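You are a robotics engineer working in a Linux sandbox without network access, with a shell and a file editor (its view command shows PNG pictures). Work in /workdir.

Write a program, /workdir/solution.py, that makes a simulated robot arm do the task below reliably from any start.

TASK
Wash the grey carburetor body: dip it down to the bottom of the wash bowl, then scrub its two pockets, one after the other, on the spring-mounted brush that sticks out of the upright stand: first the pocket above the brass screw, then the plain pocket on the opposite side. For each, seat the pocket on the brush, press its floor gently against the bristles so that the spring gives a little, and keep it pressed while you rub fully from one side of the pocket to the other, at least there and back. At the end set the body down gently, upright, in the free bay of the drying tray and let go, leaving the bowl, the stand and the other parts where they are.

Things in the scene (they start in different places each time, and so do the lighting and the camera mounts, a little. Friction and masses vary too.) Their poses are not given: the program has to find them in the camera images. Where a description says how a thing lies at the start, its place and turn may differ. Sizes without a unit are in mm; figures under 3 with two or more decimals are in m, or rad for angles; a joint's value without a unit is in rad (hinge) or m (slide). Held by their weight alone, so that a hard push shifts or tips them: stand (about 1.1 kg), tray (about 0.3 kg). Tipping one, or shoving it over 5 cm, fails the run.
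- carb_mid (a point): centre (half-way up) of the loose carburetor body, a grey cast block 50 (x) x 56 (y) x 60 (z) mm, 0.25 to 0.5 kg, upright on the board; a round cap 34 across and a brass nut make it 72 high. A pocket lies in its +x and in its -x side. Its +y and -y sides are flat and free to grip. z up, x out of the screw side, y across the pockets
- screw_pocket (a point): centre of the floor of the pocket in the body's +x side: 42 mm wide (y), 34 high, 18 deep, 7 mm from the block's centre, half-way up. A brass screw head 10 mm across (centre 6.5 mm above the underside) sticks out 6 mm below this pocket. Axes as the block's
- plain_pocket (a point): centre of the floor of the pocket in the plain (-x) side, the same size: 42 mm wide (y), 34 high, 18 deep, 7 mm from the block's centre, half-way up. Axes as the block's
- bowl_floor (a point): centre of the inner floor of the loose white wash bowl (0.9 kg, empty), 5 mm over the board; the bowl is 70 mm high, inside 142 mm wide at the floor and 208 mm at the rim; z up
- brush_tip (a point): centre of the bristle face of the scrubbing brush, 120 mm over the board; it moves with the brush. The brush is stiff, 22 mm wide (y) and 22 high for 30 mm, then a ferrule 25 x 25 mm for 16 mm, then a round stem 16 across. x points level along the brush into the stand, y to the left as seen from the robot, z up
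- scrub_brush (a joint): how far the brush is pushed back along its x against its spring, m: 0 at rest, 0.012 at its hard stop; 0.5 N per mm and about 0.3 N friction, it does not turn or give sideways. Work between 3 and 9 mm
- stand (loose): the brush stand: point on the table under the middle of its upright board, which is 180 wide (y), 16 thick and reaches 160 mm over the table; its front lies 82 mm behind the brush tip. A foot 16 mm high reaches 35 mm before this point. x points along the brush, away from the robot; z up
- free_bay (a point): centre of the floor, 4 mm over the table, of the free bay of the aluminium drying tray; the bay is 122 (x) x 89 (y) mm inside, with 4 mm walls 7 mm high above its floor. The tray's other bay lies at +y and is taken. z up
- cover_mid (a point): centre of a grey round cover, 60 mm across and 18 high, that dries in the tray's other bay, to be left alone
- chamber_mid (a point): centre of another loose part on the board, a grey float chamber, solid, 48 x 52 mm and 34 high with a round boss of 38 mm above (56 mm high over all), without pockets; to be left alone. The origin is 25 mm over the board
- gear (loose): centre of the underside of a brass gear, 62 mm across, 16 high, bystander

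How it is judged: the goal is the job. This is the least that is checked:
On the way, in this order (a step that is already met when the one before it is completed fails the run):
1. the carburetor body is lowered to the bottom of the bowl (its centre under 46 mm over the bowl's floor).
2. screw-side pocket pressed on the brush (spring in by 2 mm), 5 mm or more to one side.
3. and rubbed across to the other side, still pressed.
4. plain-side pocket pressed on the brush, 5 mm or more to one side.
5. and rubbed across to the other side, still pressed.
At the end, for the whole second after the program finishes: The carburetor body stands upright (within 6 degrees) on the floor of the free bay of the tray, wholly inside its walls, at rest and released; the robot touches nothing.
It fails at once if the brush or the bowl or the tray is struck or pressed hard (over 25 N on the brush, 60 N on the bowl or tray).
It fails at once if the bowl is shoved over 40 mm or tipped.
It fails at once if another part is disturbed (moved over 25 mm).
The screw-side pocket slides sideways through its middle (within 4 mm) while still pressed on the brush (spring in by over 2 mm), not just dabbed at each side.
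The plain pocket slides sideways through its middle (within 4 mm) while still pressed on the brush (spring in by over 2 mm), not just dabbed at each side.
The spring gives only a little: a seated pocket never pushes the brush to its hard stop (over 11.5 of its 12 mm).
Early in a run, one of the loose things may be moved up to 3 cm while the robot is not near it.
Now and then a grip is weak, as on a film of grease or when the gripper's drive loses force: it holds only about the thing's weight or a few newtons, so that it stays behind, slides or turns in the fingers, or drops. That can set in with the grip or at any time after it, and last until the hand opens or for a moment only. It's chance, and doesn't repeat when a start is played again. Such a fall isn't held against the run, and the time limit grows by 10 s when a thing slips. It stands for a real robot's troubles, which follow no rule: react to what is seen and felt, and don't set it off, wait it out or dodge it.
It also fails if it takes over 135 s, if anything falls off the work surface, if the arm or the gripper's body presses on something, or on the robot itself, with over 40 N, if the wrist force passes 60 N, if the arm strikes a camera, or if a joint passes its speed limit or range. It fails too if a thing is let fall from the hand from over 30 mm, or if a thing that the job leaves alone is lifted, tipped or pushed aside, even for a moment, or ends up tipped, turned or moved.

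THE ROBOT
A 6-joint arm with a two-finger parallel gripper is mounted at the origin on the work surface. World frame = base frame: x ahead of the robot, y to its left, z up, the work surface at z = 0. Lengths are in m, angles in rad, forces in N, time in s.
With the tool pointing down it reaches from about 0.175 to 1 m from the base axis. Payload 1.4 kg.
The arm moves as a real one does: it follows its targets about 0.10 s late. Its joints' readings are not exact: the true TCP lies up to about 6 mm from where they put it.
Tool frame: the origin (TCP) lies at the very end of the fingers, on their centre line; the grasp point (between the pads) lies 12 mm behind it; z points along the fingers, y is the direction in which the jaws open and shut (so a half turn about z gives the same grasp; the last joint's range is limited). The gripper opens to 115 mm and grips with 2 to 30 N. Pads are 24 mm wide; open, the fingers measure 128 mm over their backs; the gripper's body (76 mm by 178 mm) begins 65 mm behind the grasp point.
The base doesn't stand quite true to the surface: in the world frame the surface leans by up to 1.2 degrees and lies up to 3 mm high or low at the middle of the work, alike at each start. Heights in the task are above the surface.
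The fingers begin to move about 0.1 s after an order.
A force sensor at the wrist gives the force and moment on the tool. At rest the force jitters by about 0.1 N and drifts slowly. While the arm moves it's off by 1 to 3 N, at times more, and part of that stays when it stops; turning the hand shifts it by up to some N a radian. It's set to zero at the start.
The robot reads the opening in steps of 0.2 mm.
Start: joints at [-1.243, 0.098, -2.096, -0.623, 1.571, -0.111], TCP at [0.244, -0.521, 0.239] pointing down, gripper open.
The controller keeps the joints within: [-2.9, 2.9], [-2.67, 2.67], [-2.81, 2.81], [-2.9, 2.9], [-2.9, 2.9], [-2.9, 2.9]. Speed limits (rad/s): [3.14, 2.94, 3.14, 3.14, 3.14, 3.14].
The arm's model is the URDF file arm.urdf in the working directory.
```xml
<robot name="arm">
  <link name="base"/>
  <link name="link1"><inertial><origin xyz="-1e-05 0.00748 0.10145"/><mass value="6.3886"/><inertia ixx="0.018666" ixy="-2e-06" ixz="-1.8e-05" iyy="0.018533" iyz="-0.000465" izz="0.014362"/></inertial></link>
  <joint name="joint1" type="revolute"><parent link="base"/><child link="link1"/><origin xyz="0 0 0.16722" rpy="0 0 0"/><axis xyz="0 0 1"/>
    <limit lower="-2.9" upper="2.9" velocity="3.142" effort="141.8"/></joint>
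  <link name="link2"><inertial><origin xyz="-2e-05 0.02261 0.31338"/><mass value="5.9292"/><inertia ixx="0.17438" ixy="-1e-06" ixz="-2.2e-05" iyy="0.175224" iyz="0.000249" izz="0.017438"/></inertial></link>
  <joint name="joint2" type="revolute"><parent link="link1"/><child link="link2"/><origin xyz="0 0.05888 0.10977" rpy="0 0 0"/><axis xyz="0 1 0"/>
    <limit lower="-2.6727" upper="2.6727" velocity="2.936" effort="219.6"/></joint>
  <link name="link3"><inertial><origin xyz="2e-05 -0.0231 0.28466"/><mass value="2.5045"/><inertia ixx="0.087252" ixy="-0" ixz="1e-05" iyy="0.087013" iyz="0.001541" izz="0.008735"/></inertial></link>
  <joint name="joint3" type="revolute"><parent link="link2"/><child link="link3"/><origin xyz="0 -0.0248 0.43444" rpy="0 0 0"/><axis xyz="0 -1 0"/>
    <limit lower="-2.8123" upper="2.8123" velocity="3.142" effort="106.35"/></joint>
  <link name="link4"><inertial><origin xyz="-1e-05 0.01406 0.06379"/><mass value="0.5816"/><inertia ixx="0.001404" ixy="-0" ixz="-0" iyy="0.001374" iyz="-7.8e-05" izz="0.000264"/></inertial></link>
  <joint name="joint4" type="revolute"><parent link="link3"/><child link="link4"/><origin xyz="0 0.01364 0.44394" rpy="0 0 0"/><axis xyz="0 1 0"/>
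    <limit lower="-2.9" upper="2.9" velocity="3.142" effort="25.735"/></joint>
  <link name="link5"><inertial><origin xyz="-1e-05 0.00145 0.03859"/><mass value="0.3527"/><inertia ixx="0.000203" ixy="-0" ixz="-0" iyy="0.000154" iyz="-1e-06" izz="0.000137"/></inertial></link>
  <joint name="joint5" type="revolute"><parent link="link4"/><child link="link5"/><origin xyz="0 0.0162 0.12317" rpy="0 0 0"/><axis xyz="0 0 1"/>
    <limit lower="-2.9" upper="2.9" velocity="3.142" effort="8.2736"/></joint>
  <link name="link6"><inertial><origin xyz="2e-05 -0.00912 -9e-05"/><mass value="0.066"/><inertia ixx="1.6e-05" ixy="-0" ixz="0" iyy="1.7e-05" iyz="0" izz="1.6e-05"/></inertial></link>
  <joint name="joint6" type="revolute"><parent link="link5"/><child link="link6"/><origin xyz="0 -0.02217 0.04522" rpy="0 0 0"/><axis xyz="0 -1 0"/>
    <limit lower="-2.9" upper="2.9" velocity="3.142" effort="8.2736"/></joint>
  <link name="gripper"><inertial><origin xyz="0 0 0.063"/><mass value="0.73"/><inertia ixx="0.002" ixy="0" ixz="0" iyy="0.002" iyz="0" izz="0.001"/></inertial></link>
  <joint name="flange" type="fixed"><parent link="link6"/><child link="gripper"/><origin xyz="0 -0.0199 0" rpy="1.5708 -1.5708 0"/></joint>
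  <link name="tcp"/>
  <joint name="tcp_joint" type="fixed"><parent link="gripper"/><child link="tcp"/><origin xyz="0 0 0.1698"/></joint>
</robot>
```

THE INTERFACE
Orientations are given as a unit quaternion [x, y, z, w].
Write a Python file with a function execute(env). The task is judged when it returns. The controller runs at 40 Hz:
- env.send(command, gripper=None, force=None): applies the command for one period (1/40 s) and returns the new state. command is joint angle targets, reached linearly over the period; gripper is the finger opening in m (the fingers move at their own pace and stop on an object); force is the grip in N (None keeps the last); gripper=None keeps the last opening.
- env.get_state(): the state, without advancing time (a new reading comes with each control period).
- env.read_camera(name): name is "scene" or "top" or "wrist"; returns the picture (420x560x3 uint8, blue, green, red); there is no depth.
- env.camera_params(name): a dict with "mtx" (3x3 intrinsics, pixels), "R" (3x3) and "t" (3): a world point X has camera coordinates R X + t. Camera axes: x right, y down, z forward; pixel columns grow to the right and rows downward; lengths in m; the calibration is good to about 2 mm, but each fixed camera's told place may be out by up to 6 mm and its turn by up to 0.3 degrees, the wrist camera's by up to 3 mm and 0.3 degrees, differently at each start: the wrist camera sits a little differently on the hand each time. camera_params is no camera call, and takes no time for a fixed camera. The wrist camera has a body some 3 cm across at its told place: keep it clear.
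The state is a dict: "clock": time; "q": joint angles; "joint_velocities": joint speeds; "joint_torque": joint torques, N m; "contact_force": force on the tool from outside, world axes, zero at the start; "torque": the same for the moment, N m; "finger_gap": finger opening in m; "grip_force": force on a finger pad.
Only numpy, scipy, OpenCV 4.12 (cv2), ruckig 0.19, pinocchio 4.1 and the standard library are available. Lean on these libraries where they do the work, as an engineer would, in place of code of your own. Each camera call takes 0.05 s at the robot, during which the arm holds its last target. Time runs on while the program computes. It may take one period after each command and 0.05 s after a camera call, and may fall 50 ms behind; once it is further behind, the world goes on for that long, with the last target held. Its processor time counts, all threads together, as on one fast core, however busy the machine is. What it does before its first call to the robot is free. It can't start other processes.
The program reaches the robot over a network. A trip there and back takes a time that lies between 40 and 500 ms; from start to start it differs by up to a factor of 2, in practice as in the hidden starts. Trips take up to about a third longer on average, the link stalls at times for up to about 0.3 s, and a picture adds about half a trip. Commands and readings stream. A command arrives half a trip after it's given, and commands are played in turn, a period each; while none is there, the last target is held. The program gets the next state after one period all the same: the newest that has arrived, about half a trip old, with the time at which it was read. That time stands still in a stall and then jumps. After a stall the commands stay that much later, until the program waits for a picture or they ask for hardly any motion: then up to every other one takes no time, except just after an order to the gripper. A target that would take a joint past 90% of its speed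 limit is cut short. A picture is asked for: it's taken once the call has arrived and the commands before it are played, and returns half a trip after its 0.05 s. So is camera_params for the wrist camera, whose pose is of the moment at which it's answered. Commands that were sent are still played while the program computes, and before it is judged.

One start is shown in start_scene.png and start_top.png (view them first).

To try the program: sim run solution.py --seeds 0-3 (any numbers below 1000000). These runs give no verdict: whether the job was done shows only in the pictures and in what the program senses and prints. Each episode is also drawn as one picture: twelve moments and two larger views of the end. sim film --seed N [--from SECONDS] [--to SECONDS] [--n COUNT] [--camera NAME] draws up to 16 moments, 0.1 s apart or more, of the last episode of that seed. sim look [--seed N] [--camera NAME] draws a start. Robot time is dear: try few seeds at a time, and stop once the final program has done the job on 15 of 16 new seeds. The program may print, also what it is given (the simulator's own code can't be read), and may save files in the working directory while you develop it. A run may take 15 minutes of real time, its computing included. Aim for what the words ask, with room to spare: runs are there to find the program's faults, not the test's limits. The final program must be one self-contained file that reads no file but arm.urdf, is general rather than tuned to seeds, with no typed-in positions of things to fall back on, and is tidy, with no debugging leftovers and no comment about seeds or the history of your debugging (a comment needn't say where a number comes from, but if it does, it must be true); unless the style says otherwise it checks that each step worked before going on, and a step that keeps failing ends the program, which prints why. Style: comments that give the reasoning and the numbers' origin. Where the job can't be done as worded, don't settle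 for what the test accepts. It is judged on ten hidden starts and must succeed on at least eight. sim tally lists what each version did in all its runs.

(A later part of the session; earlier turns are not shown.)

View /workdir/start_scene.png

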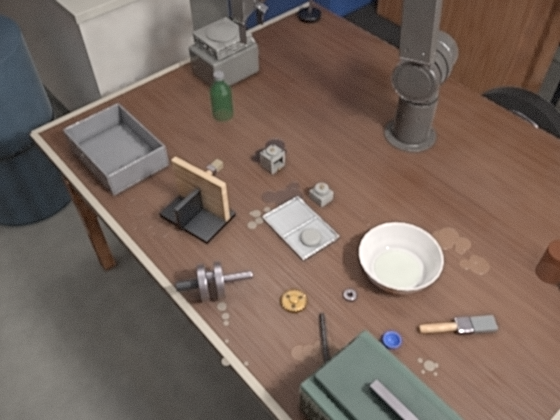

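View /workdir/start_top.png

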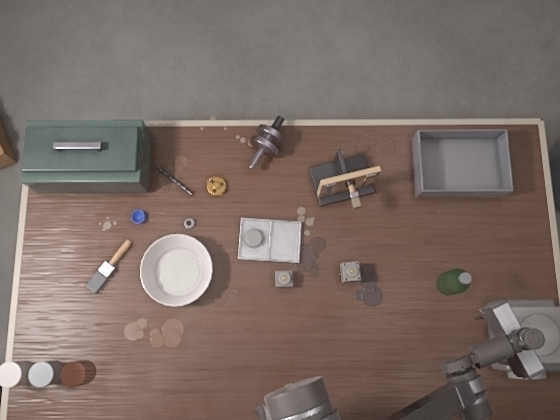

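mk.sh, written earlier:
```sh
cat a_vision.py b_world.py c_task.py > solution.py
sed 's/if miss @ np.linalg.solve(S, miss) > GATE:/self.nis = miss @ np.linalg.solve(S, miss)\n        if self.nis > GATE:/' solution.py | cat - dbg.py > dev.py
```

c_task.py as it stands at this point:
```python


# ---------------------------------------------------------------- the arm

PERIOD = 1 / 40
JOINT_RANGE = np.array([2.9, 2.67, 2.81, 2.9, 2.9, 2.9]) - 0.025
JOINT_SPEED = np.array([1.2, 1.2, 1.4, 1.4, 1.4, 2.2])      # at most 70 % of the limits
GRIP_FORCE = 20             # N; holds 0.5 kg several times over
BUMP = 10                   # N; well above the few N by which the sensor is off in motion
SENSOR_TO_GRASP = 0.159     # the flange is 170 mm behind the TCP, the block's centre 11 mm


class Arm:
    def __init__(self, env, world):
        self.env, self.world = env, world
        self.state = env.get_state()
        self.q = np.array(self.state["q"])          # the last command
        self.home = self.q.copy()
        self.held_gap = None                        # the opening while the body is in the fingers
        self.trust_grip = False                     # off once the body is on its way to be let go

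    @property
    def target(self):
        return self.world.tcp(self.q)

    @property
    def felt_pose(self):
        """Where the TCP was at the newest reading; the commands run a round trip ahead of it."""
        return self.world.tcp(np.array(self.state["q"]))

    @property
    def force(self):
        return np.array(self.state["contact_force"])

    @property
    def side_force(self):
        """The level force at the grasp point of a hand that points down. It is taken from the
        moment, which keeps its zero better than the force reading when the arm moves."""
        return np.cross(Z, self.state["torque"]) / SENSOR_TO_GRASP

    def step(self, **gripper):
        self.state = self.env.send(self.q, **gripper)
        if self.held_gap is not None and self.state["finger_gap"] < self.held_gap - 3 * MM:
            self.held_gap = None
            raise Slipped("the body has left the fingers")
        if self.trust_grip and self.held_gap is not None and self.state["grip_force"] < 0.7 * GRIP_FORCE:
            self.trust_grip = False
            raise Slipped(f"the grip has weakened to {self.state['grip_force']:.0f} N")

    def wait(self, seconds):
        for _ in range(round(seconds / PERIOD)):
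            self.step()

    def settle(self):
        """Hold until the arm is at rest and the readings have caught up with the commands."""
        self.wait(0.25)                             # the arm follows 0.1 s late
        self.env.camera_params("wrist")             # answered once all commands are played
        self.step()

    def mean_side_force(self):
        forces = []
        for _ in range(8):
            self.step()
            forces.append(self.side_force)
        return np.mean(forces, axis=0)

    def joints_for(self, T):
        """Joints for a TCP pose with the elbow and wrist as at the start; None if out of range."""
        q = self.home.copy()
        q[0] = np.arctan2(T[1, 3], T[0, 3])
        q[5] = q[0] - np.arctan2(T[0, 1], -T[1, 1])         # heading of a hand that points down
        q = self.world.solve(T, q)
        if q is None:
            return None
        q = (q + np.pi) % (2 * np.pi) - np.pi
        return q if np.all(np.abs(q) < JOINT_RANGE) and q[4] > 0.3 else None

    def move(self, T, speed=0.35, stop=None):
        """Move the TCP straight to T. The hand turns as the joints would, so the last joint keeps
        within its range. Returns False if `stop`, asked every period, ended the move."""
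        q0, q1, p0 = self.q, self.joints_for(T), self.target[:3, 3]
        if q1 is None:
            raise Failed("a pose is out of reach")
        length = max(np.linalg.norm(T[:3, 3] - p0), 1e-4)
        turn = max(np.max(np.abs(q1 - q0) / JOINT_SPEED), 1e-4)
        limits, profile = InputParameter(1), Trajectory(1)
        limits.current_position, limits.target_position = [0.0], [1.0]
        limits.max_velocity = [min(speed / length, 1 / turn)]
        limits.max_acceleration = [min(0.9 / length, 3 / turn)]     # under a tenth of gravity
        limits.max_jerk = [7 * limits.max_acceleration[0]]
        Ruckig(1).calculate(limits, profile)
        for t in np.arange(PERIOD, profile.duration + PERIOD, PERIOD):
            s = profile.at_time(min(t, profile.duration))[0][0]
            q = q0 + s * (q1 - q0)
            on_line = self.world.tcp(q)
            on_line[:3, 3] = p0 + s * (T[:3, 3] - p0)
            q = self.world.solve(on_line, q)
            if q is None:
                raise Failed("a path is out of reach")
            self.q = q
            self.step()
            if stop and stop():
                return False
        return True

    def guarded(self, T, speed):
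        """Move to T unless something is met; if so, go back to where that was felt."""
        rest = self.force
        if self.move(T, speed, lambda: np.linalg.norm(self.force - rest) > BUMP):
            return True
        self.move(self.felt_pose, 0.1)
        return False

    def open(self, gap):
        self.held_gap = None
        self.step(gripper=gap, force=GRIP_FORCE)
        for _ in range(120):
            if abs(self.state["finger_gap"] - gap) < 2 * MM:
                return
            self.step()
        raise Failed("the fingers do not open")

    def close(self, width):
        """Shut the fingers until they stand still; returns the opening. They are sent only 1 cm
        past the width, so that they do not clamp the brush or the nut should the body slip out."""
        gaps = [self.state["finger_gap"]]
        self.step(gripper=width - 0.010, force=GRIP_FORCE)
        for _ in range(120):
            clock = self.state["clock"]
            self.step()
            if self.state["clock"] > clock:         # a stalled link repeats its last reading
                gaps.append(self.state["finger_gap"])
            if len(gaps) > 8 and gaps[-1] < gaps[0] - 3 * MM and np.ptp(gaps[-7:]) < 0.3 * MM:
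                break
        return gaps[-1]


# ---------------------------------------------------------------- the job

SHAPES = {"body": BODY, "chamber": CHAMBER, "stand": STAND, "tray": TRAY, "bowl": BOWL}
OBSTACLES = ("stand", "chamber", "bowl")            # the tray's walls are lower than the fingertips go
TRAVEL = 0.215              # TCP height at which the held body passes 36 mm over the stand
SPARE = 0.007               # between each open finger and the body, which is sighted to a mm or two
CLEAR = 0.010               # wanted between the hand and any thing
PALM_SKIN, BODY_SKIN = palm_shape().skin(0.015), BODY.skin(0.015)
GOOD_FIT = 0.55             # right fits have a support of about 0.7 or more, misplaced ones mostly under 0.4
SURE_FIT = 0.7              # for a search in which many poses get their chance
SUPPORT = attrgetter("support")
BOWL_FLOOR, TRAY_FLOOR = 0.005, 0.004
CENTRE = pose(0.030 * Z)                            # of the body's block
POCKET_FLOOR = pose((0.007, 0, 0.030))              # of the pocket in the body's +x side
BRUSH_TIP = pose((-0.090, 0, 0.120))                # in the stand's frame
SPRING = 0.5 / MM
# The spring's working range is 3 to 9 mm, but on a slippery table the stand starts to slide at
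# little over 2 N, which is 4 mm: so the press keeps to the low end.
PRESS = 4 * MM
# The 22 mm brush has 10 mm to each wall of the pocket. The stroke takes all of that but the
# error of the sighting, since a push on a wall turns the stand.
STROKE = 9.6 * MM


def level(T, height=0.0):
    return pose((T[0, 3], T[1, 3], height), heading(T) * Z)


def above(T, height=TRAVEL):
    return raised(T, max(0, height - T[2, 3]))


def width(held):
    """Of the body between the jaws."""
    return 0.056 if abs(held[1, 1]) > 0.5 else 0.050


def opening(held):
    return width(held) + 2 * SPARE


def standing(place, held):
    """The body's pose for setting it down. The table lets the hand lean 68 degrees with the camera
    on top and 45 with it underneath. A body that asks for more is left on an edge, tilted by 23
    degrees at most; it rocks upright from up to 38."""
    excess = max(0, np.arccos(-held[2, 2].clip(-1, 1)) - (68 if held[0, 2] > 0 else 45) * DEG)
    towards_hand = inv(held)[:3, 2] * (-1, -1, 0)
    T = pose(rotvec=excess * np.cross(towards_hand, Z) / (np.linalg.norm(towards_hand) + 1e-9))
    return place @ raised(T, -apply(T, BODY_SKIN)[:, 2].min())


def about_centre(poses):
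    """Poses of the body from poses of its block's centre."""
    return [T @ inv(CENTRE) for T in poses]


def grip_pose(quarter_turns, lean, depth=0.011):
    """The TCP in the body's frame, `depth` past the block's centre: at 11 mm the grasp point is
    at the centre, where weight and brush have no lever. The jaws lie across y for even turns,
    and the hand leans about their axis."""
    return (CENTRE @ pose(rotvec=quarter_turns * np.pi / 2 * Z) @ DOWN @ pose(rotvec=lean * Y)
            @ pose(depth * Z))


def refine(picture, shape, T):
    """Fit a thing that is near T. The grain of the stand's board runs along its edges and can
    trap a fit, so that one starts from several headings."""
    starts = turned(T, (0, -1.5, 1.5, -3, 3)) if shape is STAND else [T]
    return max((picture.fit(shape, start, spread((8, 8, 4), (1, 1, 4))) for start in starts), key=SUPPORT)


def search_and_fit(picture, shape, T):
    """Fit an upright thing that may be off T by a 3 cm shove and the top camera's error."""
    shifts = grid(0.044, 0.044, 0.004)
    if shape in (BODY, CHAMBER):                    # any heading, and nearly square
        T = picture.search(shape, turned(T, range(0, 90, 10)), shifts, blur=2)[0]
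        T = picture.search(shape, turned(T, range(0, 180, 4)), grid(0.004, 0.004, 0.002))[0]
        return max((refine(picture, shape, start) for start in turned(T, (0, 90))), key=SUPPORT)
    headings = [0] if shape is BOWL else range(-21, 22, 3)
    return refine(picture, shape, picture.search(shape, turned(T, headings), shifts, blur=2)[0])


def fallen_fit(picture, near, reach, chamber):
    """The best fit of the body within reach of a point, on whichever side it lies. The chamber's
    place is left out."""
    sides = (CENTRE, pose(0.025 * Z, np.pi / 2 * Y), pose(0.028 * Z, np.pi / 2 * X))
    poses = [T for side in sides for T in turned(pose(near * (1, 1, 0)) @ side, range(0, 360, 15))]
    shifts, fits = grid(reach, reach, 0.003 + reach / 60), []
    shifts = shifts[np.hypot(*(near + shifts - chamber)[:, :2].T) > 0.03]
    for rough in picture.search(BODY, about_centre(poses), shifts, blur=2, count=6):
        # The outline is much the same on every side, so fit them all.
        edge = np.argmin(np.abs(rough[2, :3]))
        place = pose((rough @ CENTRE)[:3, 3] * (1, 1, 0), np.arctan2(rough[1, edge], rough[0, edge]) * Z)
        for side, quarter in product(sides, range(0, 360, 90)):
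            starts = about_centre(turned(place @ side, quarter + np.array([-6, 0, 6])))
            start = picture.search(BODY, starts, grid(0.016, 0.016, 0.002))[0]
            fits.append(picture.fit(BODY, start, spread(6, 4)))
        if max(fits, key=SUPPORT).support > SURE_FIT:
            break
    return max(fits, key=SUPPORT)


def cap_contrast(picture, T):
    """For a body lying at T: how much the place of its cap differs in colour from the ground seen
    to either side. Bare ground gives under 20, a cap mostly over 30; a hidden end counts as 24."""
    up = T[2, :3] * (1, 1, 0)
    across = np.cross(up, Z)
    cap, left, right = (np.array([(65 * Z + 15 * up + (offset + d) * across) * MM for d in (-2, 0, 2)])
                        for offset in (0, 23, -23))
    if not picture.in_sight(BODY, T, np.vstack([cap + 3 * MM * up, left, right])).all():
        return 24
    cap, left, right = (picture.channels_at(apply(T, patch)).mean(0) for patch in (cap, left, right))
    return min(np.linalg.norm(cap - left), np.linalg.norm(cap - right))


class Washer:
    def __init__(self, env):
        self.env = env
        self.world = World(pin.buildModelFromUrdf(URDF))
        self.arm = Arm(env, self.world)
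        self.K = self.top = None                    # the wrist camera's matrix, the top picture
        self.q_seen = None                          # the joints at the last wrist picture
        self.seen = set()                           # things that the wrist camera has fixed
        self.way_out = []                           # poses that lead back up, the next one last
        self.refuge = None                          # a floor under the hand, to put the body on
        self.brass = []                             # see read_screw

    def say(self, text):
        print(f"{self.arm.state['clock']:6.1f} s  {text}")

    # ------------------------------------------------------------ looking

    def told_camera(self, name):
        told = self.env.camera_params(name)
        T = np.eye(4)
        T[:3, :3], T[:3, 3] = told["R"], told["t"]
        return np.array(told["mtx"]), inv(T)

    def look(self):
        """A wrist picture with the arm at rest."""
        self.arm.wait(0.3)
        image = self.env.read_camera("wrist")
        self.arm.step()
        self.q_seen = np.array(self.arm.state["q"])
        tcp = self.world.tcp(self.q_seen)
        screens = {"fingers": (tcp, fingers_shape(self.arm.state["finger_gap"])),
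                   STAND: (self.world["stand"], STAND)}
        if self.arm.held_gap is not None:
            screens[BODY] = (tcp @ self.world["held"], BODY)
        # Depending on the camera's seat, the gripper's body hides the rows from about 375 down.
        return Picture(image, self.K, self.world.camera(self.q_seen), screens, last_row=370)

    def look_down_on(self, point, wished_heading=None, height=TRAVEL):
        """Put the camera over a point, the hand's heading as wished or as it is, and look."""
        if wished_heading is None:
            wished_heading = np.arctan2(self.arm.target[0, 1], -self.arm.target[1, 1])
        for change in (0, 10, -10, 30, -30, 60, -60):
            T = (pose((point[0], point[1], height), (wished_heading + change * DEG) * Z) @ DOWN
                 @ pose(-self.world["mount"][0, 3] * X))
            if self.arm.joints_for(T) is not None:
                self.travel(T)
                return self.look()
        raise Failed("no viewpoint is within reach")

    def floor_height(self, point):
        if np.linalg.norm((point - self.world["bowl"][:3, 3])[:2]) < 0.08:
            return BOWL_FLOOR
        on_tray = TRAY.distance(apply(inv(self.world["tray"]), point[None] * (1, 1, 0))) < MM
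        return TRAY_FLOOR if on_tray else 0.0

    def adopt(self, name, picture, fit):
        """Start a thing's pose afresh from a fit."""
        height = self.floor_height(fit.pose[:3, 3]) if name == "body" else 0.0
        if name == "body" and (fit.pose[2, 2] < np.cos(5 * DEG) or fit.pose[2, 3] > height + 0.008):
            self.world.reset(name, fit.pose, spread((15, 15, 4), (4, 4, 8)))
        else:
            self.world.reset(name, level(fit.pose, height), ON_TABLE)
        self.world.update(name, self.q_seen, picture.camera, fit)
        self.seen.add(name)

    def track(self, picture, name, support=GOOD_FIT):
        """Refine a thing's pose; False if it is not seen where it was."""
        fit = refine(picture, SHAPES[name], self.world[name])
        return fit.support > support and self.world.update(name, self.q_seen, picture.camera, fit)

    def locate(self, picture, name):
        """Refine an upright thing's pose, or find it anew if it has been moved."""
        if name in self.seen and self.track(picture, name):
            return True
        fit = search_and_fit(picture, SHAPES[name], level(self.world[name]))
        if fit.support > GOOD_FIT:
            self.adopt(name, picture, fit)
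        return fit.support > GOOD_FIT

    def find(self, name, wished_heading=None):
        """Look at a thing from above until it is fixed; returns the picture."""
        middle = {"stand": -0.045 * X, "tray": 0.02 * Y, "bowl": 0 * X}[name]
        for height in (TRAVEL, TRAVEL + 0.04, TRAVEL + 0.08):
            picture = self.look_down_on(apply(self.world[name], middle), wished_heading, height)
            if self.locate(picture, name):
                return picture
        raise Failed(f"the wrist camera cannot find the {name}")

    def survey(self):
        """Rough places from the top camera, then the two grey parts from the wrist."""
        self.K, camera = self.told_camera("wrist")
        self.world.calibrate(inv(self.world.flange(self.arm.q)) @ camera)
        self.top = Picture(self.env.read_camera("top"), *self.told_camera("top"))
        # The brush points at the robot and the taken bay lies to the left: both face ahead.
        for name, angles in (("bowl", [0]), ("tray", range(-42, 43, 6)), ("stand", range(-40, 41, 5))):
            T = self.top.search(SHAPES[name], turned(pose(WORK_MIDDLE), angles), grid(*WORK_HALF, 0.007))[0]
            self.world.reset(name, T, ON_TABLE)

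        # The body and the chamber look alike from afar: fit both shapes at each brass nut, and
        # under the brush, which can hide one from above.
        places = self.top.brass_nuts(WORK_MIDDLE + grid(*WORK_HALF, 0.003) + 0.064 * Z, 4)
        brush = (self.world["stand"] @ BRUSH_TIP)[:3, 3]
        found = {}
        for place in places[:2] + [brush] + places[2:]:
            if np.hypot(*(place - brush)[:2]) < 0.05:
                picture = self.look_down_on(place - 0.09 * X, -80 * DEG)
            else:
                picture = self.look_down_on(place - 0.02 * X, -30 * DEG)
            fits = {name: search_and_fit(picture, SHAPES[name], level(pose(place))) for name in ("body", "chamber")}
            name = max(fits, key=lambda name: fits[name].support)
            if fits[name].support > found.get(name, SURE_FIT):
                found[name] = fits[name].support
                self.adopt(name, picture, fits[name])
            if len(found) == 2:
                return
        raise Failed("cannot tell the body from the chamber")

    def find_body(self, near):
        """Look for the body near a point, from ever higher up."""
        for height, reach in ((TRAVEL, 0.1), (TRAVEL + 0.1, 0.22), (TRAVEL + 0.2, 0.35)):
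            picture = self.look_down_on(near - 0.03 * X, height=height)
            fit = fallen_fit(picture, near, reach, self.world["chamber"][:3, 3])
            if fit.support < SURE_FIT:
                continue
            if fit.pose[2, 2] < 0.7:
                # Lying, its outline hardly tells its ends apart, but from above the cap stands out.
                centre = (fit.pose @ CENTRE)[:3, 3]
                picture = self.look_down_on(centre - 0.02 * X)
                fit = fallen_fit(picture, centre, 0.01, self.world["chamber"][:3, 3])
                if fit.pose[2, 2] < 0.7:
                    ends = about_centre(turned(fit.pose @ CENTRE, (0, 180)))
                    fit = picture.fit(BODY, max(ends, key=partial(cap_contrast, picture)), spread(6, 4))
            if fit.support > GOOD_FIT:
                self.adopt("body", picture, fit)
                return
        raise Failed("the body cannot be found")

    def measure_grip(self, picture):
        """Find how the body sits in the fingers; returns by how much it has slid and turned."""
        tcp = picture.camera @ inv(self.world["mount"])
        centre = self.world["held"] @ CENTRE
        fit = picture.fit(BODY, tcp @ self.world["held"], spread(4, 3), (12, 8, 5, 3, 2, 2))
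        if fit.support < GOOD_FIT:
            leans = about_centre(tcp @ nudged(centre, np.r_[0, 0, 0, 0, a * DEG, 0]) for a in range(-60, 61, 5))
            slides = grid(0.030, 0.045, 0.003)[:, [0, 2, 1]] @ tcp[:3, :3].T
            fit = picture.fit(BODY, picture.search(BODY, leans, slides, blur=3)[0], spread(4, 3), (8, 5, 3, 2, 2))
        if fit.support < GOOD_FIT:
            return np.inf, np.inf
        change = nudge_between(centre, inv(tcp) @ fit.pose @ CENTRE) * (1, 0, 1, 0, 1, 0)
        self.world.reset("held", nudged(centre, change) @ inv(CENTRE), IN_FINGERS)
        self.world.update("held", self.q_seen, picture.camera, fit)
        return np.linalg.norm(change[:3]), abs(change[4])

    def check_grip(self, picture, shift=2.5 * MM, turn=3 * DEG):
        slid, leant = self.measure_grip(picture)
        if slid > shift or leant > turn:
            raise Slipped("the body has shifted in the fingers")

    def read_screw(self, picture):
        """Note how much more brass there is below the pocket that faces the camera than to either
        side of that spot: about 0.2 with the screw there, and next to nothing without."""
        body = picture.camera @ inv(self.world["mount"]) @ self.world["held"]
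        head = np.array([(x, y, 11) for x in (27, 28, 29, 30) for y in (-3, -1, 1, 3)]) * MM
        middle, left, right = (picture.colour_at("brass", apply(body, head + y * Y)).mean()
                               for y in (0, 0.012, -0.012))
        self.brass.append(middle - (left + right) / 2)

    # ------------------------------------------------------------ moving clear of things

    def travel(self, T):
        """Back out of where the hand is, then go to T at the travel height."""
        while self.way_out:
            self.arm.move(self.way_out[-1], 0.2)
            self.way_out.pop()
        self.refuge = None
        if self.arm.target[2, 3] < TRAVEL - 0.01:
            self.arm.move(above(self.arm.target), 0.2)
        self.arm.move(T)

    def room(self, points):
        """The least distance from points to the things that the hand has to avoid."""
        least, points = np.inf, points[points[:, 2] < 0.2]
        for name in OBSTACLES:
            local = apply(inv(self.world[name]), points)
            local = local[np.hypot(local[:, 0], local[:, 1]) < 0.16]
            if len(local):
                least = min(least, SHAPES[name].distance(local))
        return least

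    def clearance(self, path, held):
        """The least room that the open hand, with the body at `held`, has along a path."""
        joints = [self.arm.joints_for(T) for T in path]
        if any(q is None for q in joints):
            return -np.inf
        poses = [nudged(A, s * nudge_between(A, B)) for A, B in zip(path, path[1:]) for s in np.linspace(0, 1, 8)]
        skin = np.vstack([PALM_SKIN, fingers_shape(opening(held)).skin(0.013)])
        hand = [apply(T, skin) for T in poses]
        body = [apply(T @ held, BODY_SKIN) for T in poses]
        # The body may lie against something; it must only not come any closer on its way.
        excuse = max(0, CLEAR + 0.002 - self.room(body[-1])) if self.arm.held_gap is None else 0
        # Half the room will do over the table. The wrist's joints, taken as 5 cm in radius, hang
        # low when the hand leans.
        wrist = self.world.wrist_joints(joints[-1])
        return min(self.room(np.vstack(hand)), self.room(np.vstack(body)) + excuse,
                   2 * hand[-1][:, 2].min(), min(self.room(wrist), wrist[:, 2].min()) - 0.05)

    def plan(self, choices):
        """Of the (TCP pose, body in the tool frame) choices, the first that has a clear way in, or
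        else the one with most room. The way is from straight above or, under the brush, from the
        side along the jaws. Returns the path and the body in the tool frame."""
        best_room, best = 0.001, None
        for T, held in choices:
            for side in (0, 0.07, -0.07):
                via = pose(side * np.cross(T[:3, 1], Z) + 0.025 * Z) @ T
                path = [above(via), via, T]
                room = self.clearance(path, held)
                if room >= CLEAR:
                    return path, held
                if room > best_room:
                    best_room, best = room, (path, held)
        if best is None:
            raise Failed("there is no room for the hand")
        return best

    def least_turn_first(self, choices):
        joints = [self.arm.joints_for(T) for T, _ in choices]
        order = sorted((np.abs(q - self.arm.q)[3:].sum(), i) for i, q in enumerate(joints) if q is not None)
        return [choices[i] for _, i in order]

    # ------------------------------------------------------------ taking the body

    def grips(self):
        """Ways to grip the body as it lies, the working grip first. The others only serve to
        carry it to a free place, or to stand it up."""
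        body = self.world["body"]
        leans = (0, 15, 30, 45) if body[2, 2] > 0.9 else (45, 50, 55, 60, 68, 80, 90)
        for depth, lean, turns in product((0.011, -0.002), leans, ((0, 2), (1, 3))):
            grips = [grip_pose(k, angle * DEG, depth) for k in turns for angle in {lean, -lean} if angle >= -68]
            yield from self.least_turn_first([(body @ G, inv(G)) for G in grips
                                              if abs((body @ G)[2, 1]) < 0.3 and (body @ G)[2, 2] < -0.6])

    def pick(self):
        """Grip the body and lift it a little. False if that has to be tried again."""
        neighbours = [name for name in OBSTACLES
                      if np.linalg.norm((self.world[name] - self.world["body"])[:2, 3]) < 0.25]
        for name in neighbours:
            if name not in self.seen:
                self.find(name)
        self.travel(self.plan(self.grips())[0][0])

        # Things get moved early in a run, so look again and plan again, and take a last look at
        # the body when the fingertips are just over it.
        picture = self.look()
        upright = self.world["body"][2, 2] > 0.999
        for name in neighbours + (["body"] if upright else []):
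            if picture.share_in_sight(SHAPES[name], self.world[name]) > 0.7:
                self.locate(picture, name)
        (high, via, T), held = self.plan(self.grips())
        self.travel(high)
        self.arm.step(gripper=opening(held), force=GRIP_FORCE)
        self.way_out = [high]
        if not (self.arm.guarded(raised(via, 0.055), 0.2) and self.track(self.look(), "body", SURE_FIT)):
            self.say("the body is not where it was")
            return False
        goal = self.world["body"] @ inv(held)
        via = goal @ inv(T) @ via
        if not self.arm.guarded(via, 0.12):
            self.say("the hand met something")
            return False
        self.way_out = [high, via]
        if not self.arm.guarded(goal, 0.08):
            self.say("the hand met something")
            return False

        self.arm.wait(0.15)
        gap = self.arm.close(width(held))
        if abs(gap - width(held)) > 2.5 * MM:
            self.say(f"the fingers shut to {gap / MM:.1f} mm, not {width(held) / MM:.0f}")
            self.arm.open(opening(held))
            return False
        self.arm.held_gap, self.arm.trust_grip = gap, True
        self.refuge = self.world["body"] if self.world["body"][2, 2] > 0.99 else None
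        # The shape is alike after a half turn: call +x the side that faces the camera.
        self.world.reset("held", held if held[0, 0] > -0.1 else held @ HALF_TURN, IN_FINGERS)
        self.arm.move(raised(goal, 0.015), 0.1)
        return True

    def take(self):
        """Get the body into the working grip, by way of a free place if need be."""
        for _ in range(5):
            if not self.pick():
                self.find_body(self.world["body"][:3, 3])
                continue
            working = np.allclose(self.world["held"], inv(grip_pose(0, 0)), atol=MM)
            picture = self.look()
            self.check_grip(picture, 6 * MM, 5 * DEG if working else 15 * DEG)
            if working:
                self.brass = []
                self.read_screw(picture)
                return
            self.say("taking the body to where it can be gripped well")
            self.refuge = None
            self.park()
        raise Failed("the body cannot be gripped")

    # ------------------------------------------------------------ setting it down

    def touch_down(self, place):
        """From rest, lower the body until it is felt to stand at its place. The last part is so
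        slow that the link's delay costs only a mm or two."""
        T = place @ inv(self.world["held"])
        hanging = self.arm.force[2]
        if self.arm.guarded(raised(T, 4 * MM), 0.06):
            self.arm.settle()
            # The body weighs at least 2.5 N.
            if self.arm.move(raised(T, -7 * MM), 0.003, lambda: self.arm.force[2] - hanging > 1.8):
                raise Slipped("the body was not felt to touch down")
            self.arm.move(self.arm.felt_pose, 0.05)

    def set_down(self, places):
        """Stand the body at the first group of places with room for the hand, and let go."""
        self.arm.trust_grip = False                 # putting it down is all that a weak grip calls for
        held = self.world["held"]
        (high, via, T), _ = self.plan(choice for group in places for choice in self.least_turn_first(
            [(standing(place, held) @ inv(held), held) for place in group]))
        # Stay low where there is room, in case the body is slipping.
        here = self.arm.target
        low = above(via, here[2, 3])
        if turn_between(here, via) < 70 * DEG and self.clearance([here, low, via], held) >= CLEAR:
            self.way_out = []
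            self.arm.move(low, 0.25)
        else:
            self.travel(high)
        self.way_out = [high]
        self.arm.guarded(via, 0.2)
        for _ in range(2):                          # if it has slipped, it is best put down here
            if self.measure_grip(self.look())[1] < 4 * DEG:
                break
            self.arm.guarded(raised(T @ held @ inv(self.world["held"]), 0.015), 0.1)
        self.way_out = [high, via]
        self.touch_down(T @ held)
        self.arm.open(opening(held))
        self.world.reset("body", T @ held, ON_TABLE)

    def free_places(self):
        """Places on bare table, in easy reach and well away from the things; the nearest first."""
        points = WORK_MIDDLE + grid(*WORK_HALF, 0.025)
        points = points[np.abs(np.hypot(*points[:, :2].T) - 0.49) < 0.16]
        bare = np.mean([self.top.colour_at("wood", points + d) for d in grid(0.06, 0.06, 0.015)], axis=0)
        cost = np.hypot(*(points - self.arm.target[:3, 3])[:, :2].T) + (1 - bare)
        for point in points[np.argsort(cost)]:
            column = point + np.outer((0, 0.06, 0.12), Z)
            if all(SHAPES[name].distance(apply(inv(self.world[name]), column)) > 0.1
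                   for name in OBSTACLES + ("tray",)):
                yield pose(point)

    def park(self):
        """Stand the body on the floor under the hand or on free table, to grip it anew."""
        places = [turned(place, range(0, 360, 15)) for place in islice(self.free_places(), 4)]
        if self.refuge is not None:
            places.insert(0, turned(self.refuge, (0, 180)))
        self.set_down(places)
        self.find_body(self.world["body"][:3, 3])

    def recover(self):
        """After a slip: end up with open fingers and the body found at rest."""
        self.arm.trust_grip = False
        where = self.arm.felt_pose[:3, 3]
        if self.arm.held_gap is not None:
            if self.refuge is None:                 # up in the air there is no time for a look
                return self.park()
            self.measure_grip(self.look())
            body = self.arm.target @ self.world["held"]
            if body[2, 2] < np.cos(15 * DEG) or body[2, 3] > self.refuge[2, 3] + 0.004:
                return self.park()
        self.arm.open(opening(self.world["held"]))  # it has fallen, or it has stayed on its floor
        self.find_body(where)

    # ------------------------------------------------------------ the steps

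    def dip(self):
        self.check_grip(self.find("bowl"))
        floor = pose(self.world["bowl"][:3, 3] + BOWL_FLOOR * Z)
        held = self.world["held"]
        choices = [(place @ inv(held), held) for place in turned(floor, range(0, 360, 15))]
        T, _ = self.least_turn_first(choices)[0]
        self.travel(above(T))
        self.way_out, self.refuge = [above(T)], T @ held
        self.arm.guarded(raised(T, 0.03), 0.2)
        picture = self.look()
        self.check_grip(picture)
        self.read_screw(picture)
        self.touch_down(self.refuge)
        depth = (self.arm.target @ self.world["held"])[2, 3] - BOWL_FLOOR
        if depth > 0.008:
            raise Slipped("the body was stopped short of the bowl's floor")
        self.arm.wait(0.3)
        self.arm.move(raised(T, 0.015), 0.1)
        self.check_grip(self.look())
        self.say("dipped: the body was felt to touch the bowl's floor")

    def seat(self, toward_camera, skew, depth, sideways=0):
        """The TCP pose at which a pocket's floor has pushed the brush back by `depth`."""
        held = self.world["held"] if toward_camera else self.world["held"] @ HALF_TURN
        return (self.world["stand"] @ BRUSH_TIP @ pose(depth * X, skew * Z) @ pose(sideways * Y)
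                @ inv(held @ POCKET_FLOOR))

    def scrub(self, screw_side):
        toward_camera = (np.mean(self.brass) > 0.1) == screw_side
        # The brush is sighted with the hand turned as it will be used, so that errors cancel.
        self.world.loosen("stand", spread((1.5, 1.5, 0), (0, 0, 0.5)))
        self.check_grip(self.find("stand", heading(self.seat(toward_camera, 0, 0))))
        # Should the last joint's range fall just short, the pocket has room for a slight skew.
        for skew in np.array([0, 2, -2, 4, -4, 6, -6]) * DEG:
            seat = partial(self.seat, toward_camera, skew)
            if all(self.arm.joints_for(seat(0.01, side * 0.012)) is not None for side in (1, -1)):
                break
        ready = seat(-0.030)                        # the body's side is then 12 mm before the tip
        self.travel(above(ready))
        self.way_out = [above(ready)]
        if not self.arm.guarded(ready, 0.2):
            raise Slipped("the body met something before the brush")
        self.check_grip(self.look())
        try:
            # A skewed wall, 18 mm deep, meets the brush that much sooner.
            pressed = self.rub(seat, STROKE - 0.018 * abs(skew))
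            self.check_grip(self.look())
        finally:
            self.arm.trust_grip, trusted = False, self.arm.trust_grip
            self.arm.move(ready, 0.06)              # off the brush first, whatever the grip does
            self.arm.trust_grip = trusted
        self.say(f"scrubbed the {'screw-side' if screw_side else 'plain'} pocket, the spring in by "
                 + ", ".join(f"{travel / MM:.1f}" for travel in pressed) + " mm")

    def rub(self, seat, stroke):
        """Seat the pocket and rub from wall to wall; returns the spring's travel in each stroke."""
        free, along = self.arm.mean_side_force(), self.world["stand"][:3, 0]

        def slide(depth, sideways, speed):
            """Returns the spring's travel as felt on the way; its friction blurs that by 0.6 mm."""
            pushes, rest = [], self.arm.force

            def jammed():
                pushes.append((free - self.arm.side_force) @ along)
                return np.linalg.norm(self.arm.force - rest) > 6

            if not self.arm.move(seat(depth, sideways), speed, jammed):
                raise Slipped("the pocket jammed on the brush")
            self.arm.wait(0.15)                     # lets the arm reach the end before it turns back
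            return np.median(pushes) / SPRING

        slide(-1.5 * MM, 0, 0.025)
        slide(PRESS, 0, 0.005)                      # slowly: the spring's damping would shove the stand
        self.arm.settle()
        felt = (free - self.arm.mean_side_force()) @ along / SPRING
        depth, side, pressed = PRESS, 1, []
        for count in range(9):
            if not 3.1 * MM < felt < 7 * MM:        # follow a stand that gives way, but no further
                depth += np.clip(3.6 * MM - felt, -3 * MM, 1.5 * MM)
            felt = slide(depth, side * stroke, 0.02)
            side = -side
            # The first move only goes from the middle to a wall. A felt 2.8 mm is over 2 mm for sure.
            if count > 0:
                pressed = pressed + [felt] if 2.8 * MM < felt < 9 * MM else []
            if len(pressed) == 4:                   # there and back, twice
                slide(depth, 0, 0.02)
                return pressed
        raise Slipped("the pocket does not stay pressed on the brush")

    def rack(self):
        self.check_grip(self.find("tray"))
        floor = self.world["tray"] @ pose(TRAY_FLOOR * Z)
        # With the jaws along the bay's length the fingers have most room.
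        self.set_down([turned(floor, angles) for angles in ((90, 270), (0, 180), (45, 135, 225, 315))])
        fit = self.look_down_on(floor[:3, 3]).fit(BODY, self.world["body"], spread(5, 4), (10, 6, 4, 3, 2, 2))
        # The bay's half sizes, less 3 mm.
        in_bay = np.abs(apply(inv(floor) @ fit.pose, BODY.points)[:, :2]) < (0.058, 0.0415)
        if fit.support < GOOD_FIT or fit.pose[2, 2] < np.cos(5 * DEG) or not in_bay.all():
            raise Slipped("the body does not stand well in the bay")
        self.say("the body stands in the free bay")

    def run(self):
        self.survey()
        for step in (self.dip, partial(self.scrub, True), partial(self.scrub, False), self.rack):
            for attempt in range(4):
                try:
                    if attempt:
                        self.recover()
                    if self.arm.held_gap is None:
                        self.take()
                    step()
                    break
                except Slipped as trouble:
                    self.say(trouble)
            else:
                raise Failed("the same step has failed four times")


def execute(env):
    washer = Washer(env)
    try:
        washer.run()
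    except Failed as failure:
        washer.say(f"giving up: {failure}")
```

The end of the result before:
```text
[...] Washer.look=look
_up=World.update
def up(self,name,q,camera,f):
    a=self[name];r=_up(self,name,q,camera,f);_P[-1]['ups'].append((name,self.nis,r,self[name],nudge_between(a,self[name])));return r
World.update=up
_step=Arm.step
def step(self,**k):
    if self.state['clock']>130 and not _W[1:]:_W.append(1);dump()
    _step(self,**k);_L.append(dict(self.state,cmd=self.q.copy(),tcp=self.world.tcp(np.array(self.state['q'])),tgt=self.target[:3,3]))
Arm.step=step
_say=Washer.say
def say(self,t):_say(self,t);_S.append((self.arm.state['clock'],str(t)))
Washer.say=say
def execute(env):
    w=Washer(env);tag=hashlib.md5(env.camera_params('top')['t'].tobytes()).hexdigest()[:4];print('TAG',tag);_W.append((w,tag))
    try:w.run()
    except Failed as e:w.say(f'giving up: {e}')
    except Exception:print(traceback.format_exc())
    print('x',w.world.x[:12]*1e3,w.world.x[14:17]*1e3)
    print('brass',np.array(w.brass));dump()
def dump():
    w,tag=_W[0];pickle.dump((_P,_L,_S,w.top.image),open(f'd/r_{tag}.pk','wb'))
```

```bash
cd /workdir && python3 - <<'E'
s=open('c_task.py').read()
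a=s.index('    def rub(self'); b=s.index('    def rack(self')
new='''    def rub(self, seat, stroke):
        """Seat the pocket and rub from wall to wall, there and back twice. Returns the spring's
        travel in those two rounds."""
        free, along = self.arm.mean_side_force(), self.world["stand"][:3, 0]

        def slide(depth, sideways, speed):
            """Returns the spring's travel as felt on the way."""
            pushes, rest = [], self.arm.force

            def jammed():
                pushes.append((free - self.arm.side_force) @ along)
                return np.linalg.norm(self.arm.force - rest) > 6

            if not self.arm.move(seat(depth, sideways), speed, jammed):
                raise Slipped("the pocket jammed on the brush")
            self.arm.wait(0.15)                     # lets the arm reach the end before it turns back
            return np.median(pushes) / SPRING

        def trim(felt):
            """Follows a stand that gives way only as far as the working range asks."""
            return 0 if 3.1 * MM < felt < 7 * MM else np.clip(3.6 * MM - felt, -3 * MM, 1.5 * MM)

        slide(-1.5 * MM, 0, 0.025)
        slide(PRESS, 0, 0.005)                      # slowly: the spring's damping would shove the stand
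        self.arm.settle()
        depth = PRESS + trim((free - self.arm.mean_side_force()) @ along / SPRING)
        slide(depth, stroke, 0.02)
        pressed = []
        for _ in range(4):
            # The spring's 0.3 N of friction feels like 0.6 mm more while it goes in and 0.6 mm less
            # while it comes out. It does the one on the way there and the other on the way back,
            # so the mean of the two is its travel.
            strokes = [slide(depth, side * stroke, 0.02) for side in (-1, 1)]
            felt = np.mean(strokes)
            if 2.8 * MM < felt < 9 * MM and min(strokes) > 2 * MM:
                pressed.append(felt)
            if len(pressed) == 2:
                slide(depth, 0, 0.02)
                return pressed
            depth += trim(felt)
        raise Slipped("the pocket does not stay pressed on the brush")

'''
open('c_task.py','w').write(s[:a]+new+s[b:])
E
sh mk.sh; sed -n 310,462p c_task.py; sim run dev.py --seeds 100-103 2>&1 | tail -80
```

```text
        height = self.floor_height(fit.pose[:3, 3]) if name == "body" else 0.0
        if name == "body" and (fit.pose[2, 2] < np.cos(5 * DEG) or fit.pose[2, 3] > height + 0.008):
            self.world.reset(name, fit.pose, spread((15, 15, 4), (4, 4, 8)))
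        else:
            self.world.reset(name, level(fit.pose, height), ON_TABLE)
        self.world.update(name, self.q_seen, picture.camera, fit)
        self.seen.add(name)

    def track(self, picture, name, support=GOOD_FIT):
        """Refine a thing's pose; False if it is not seen where it was."""
        fit = refine(picture, SHAPES[name], self.world[name])
        return fit.support > support and self.world.update(name, self.q_seen, picture.camera, fit)

    def locate(self, picture, name):
        """Refine an upright thing's pose, or find it anew if it has been moved."""
        if name in self.seen and self.track(picture, name):
            return True
        fit = search_and_fit(picture, SHAPES[name], level(self.world[name]))
        if fit.support > GOOD_FIT:
            self.adopt(name, picture, fit)
        return fit.support > GOOD_FIT

    def find(self, name, wished_heading=None):
        """Look at a thing from above until it is fixed; returns the picture."""
        middle = {"stand": -0.045 * X, "tray": 0.02 * Y, "bowl": 0 * X}[name]
        for height in (TRAVEL, TRAVEL + 0.04, TRAVEL + 0.08):
            picture = self.look_down_on(apply(self.world[name], middle), wished_heading, height)
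            if self.locate(picture, name):
                return picture
        raise Failed(f"the wrist camera cannot find the {name}")

    def survey(self):
        """Rough places from the top camera, then the two grey parts from the wrist."""
        self.K, camera = self.told_camera("wrist")
        self.world.calibrate(inv(self.world.flange(self.arm.q)) @ camera)
        self.top = Picture(self.env.read_camera("top"), *self.told_camera("top"))
        # The brush points at the robot and the taken bay lies to the left: both face ahead.
        for name, angles in (("bowl", [0]), ("tray", range(-42, 43, 6)), ("stand", range(-40, 41, 5))):
            T = self.top.search(SHAPES[name], turned(pose(WORK_MIDDLE), angles), grid(*WORK_HALF, 0.007))[0]
            self.world.reset(name, T, ON_TABLE)

        # The body and the chamber look alike from afar: fit both shapes at each brass nut, and
        # under the brush, which can hide one from above.
        places = self.top.brass_nuts(WORK_MIDDLE + grid(*WORK_HALF, 0.003) + 0.064 * Z, 4)
        brush = (self.world["stand"] @ BRUSH_TIP)[:3, 3]
        found = {}
        for place in places[:2] + [brush] + places[2:]:
            if np.hypot(*(place - brush)[:2]) < 0.05:
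                picture = self.look_down_on(place - 0.09 * X, -80 * DEG)
            else:
                picture = self.look_down_on(place - 0.02 * X, -30 * DEG)
            fits = {name: search_and_fit(picture, SHAPES[name], level(pose(place))) for name in ("body", "chamber")}
            name = max(fits, key=lambda name: fits[name].support)
            if fits[name].support > found.get(name, SURE_FIT):
                found[name] = fits[name].support
                self.adopt(name, picture, fits[name])
            if len(found) == 2:
                return
        raise Failed("cannot tell the body from the chamber")

    def find_body(self, near):
        """Look for the body near a point, from ever higher up."""
        for height, reach in ((TRAVEL, 0.1), (TRAVEL + 0.1, 0.22), (TRAVEL + 0.2, 0.35)):
            picture = self.look_down_on(near - 0.03 * X, height=height)
            fit = fallen_fit(picture, near, reach, self.world["chamber"][:3, 3])
            if fit.support < SURE_FIT:
                continue
            if fit.pose[2, 2] < 0.7:
                # Lying, its outline hardly tells its ends apart, but from above the cap stands out.
                centre = (fit.pose @ CENTRE)[:3, 3]
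                picture = self.look_down_on(centre - 0.02 * X)
                fit = fallen_fit(picture, centre, 0.01, self.world["chamber"][:3, 3])
                if fit.pose[2, 2] < 0.7:
                    ends = about_centre(turned(fit.pose @ CENTRE, (0, 180)))
                    fit = picture.fit(BODY, max(ends, key=partial(cap_contrast, picture)), spread(6, 4))
            if fit.support > GOOD_FIT:
                self.adopt("body", picture, fit)
                return
        raise Failed("the body cannot be found")

    def measure_grip(self, picture):
        """Find how the body sits in the fingers; returns by how much it has slid and turned."""
        tcp = picture.camera @ inv(self.world["mount"])
        centre = self.world["held"] @ CENTRE
        fit = picture.fit(BODY, tcp @ self.world["held"], spread(4, 3), (12, 8, 5, 3, 2, 2))
        if fit.support < GOOD_FIT:
            leans = about_centre(tcp @ nudged(centre, np.r_[0, 0, 0, 0, a * DEG, 0]) for a in range(-60, 61, 5))
            slides = grid(0.030, 0.045, 0.003)[:, [0, 2, 1]] @ tcp[:3, :3].T
            fit = picture.fit(BODY, picture.search(BODY, leans, slides, blur=3)[0], spread(4, 3), (8, 5, 3, 2, 2))
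        if fit.support < GOOD_FIT:
            return np.inf, np.inf
        change = nudge_between(centre, inv(tcp) @ fit.pose @ CENTRE) * (1, 0, 1, 0, 1, 0)
        self.world.reset("held", nudged(centre, change) @ inv(CENTRE), IN_FINGERS)
        self.world.update("held", self.q_seen, picture.camera, fit)
        return np.linalg.norm(change[:3]), abs(change[4])

    def check_grip(self, picture, shift=2.5 * MM, turn=3 * DEG):
        slid, leant = self.measure_grip(picture)
        if slid > shift or leant > turn:
            raise Slipped("the body has shifted in the fingers")

    def read_screw(self, picture):
        """Note how much more brass there is below the pocket that faces the camera than to either
        side of that spot: about 0.2 with the screw there, and next to nothing without."""
        body = picture.camera @ inv(self.world["mount"]) @ self.world["held"]
        head = np.array([(x, y, 11) for x in (27, 28, 29, 30) for y in (-3, -1, 1, 3)]) * MM
        middle, left, right = (picture.colour_at("brass", apply(body, head + y * Y)).mean()
                               for y in (0, 0.012, -0.012))
        self.brass.append(middle - (left + right) / 2)

    # ------------------------------------------------------------ moving clear of things

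    def travel(self, T):
        """Back out of where the hand is, then go to T at the travel height."""
        while self.way_out:
            self.arm.move(self.way_out[-1], 0.2)
            self.way_out.pop()
        self.refuge = None
        if self.arm.target[2, 3] < TRAVEL - 0.01:
            self.arm.move(above(self.arm.target), 0.2)
        self.arm.move(T)

    def room(self, points):
        """The least distance from points to the things that the hand has to avoid."""
        least, points = np.inf, points[points[:, 2] < 0.2]
        for name in OBSTACLES:
            local = apply(inv(self.world[name]), points)
            local = local[np.hypot(local[:, 0], local[:, 1]) < 0.16]
            if len(local):
                least = min(least, SHAPES[name].distance(local))
        return least

    def clearance(self, path, held):
        """The least room that the open hand, with the body at `held`, has along a path."""
        joints = [self.arm.joints_for(T) for T in path]
        if any(q is None for q in joints):
            return -np.inf
        poses = [nudged(A, s * nudge_between(A, B)) for A, B in zip(path, path[1:]) for s in np.linspace(0, 1, 8)]
        skin = np.vstack([PALM_SKIN, fingers_shape(opening(held)).skin(0.013)])
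        hand = [apply(T, skin) for T in poses]
        body = [apply(T @ held, BODY_SKIN) for T in poses]
        # The body may lie against something; it must only not come any closer on its way.
        excuse = max(0, CLEAR + 0.002 - self.room(body[-1])) if self.arm.held_gap is None else 0
        # Half the room will do over the table. The wrist's joints, taken as 5 cm in radius, hang
        # low when the hand leans.
        wrist = self.world.wrist_joints(joints[-1])
        return min(self.room(np.vstack(hand)), self.room(np.vstack(body)) + excuse,
                   2 * hand[-1][:, 2].min(), min(self.room(wrist), wrist[:, 2].min()) - 0.05)

    def plan(self, choices):
        """Of the (TCP pose, body in the tool frame) choices, the first that has a clear way in, or
        else the one with most room. The way is from straight above or, under the brush, from the
        side along the jaws. Returns the path and the body in the tool frame."""
seed 100: ran (78.57 s, 0.88 s of it while the program computed)
  peaks (forces smoothed over 0.04 s; joint_speed as a share of its limit): {'wrist_N': 7.28, 'joint_speed': 0.7}
  printed:
    TAG dc44
      27.0 s  dipped: the body was felt to touch the bowl's floor
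      44.9 s  scrubbed the screw-side pocket, the spring in by 3.7, 3.1 mm
      62.9 s  scrubbed the plain pocket, the spring in by 3.3, 3.5 mm
      76.9 s  the body stands in the free bay
    x [ 0.01  1.79 -3.18 -0.71 -0.54  0.43  0.69  0.21  1.6   3.31  1.01 -0.76] [-2.21 -9.36  0.25]
    brass [0.2 0.2]
seed 101: ran (85.06 s, 0.95 s of it while the program computed)
  peaks (forces smoothed over 0.04 s; joint_speed as a share of its limit): {'wrist_N': 11.02, 'joint_speed': 0.7}
  printed:
    TAG a17c
      30.4 s  dipped: the body was felt to touch the bowl's floor
      50.3 s  scrubbed the screw-side pocket, the spring in by 3.6, 3.7 mm
      68.4 s  scrubbed the plain pocket, the spring in by 4.1, 4.0 mm
      83.3 s  the body stands in the free bay
    x [ 0.02  2.62 -3.78 -1.47  0.31  0.79  1.46 -0.41  1.75  0.09  2.11  0.45] [ -2.58 -10.19   2.12]
    brass [-0.01  0.  ]
seed 102: ran (82.8 s, 0.89 s of it while the program computed)
  peaks (forces smoothed over 0.04 s; joint_speed as a share of its limit): {'wrist_N': 8.16, 'joint_speed': 0.7}
  printed:
    TAG f613
      29.2 s  dipped: the body was felt to touch the bowl's floor
      48.5 s  scrubbed the screw-side pocket, the spring in by 2.9, 3.6 mm
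      66.3 s  scrubbed the plain pocket, the spring in by 3.4, 3.4 mm
      81.1 s  the body stands in the free bay
    x [-0.1   0.85 -2.86 -1.03  0.58  1.86 -1.29  0.22  0.54  1.76  2.31  1.82] [ -0.94 -11.08   1.9 ]
    brass [ 0. -0.]
seed 103: ran (78.63 s, 0.8 s of it while the program computed)
  peaks (forces smoothed over 0.04 s; joint_speed as a share of its limit): {'wrist_N': 9.78, 'joint_speed': 0.7}
  printed:
    TAG a835
      27.5 s  dipped: the body was felt to touch the bowl's floor
      45.2 s  scrubbed the screw-side pocket, the spring in by 4.2, 4.4 mm
      63.2 s  scrubbed the plain pocket, the spring in by 4.2, 4.8 mm
      77.0 s  the body stands in the free bay
    x [-0.03  3.31 -2.33 -2.22 -0.02  0.39  1.06 -1.14  1.31  2.86  3.28  0.65] [ -1.89 -12.65   2.98]
    brass [0.17 0.15]
seed 100 drawn, picture: /workdir/pics/film_68_100.png
seed 101 drawn, picture: /workdir/pics/film_68_101.png
seed 102 drawn, picture: /workdir/pics/film_68_102.png
seed 103 drawn, picture: /workdir/pics/film_68_103.png
4 run
```

```bash
cd /workdir && python3 - <<'E'
s=open('c_task.py').read()
old=s[s.index("            # The spring's 0.3 N of friction feels"):s.index("            strokes = [slide")]
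new='''            # The spring's 0.3 N of friction feels like 0.6 mm more while it goes in and 0.6 mm less
            # while it comes out. The way back undoes the way there, so in the mean that cancels.
'''
open('c_task.py','w').write(s.replace(old,new))
E
sh mk.sh; awk 'length>120' solution.py; md5sum solution.py; sim run solution.py --seeds 200-207 2>&1 | tail -80
```

```text
93df41e95f1e0442eef98e4c5fbca33b  solution.py
seed 200: ran (95.92 s, 1.27 s of it while the program computed)
  peaks (forces smoothed over 0.04 s; joint_speed as a share of its limit): {'wrist_N': 12.26, 'joint_speed': 0.7}
  printed:
      15.5 s  the body has shifted in the fingers
      41.5 s  dipped: the body was felt to touch the bowl's floor
      61.4 s  scrubbed the screw-side pocket, the spring in by 4.4, 4.5 mm
      79.5 s  scrubbed the plain pocket, the spring in by 4.3, 4.4 mm
      94.2 s  the body stands in the free bay
seed 201: ran (81.45 s, 0.85 s of it while the program computed)
  peaks (forces smoothed over 0.04 s; joint_speed as a share of its limit): {'wrist_N': 8.67, 'joint_speed': 0.7}
  printed:
      28.4 s  dipped: the body was felt to touch the bowl's floor
      46.6 s  scrubbed the screw-side pocket, the spring in by 4.4, 4.6 mm
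      65.0 s  scrubbed the plain pocket, the spring in by 4.4, 4.8 mm
      79.8 s  the body stands in the free bay
seed 202: ran (83.78 s, 0.94 s of it while the program computed)
  peaks (forces smoothed over 0.04 s; joint_speed as a share of its limit): {'wrist_N': 10.91, 'joint_speed': 0.7}
  printed:
      29.9 s  dipped: the body was felt to touch the bowl's floor
      48.4 s  scrubbed the screw-side pocket, the spring in by 4.8, 5.1 mm
      66.9 s  scrubbed the plain pocket, the spring in by 4.6, 5.0 mm
      82.1 s  the body stands in the free bay
seed 203: ran (79.05 s, 0.93 s of it while the program computed)
  peaks (forces smoothed over 0.04 s; joint_speed as a share of its limit): {'wrist_N': 9.84, 'joint_speed': 0.7}
  printed:
      27.6 s  dipped: the body was felt to touch the bowl's floor
      45.4 s  scrubbed the screw-side pocket, the spring in by 4.1, 4.2 mm
      63.6 s  scrubbed the plain pocket, the spring in by 4.3, 4.4 mm
      77.4 s  the body stands in the free bay
seed 204: ran (83.18 s, 0.81 s of it while the program computed)
  peaks (forces smoothed over 0.04 s; joint_speed as a share of its limit): {'wrist_N': 9.41, 'joint_speed': 0.7}
  printed:
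      30.7 s  dipped: the body was felt to touch the bowl's floor
      49.8 s  scrubbed the screw-side pocket, the spring in by 4.3, 4.8 mm
      67.5 s  scrubbed the plain pocket, the spring in by 4.3, 4.5 mm
      81.5 s  the body stands in the free bay
seed 205: ran (97.32 s, 1.12 s of it while the program computed)
  peaks (forces smoothed over 0.04 s; joint_speed as a share of its limit): {'wrist_N': 10.89, 'joint_speed': 0.7}
  printed:
      16.2 s  taking the body to where it can be gripped well
      45.6 s  dipped: the body was felt to touch the bowl's floor
      64.4 s  scrubbed the screw-side pocket, the spring in by 4.6, 4.5 mm
      81.8 s  scrubbed the plain pocket, the spring in by 4.2, 4.2 mm
      95.7 s  the body stands in the free bay
seed 206: ran (80.46 s, 0.82 s of it while the program computed)
  peaks (forces smoothed over 0.04 s; joint_speed as a share of its limit): {'wrist_N': 10.31, 'joint_speed': 0.7}
  printed:
      26.6 s  dipped: the body was felt to touch the bowl's floor
      45.1 s  scrubbed the screw-side pocket, the spring in by 3.6, 3.8 mm
      63.6 s  scrubbed the plain pocket, the spring in by 4.2, 4.6 mm
      78.8 s  the body stands in the free bay
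seed 207: ran (85.33 s, 0.78 s of it while the program computed)
  peaks (forces smoothed over 0.04 s; joint_speed as a share of its limit): {'wrist_N': 10.37, 'joint_speed': 0.7}
  printed:
      29.7 s  dipped: the body was felt to touch the bowl's floor
      48.5 s  scrubbed the screw-side pocket, the spring in by 4.9, 5.3 mm
      67.3 s  scrubbed the plain pocket, the spring in by 5.2, 5.8 mm
      83.6 s  the body stands in the free bay
seed 200 drawn, picture: /workdir/pics/film_76_200.png
seed 201 drawn, picture: /workdir/pics/film_76_201.png
seed 202 drawn, picture: /workdir/pics/film_76_202.png
seed 203 drawn, picture: /workdir/pics/film_76_203.png
seed 204 drawn, picture: /workdir/pics/film_76_204.png
seed 205 drawn, picture: /workdir/pics/film_76_205.png
seed 206 drawn, picture: /workdir/pics/film_76_206.png
seed 207 drawn, picture: /workdir/pics/film_76_207.png
8 run
```

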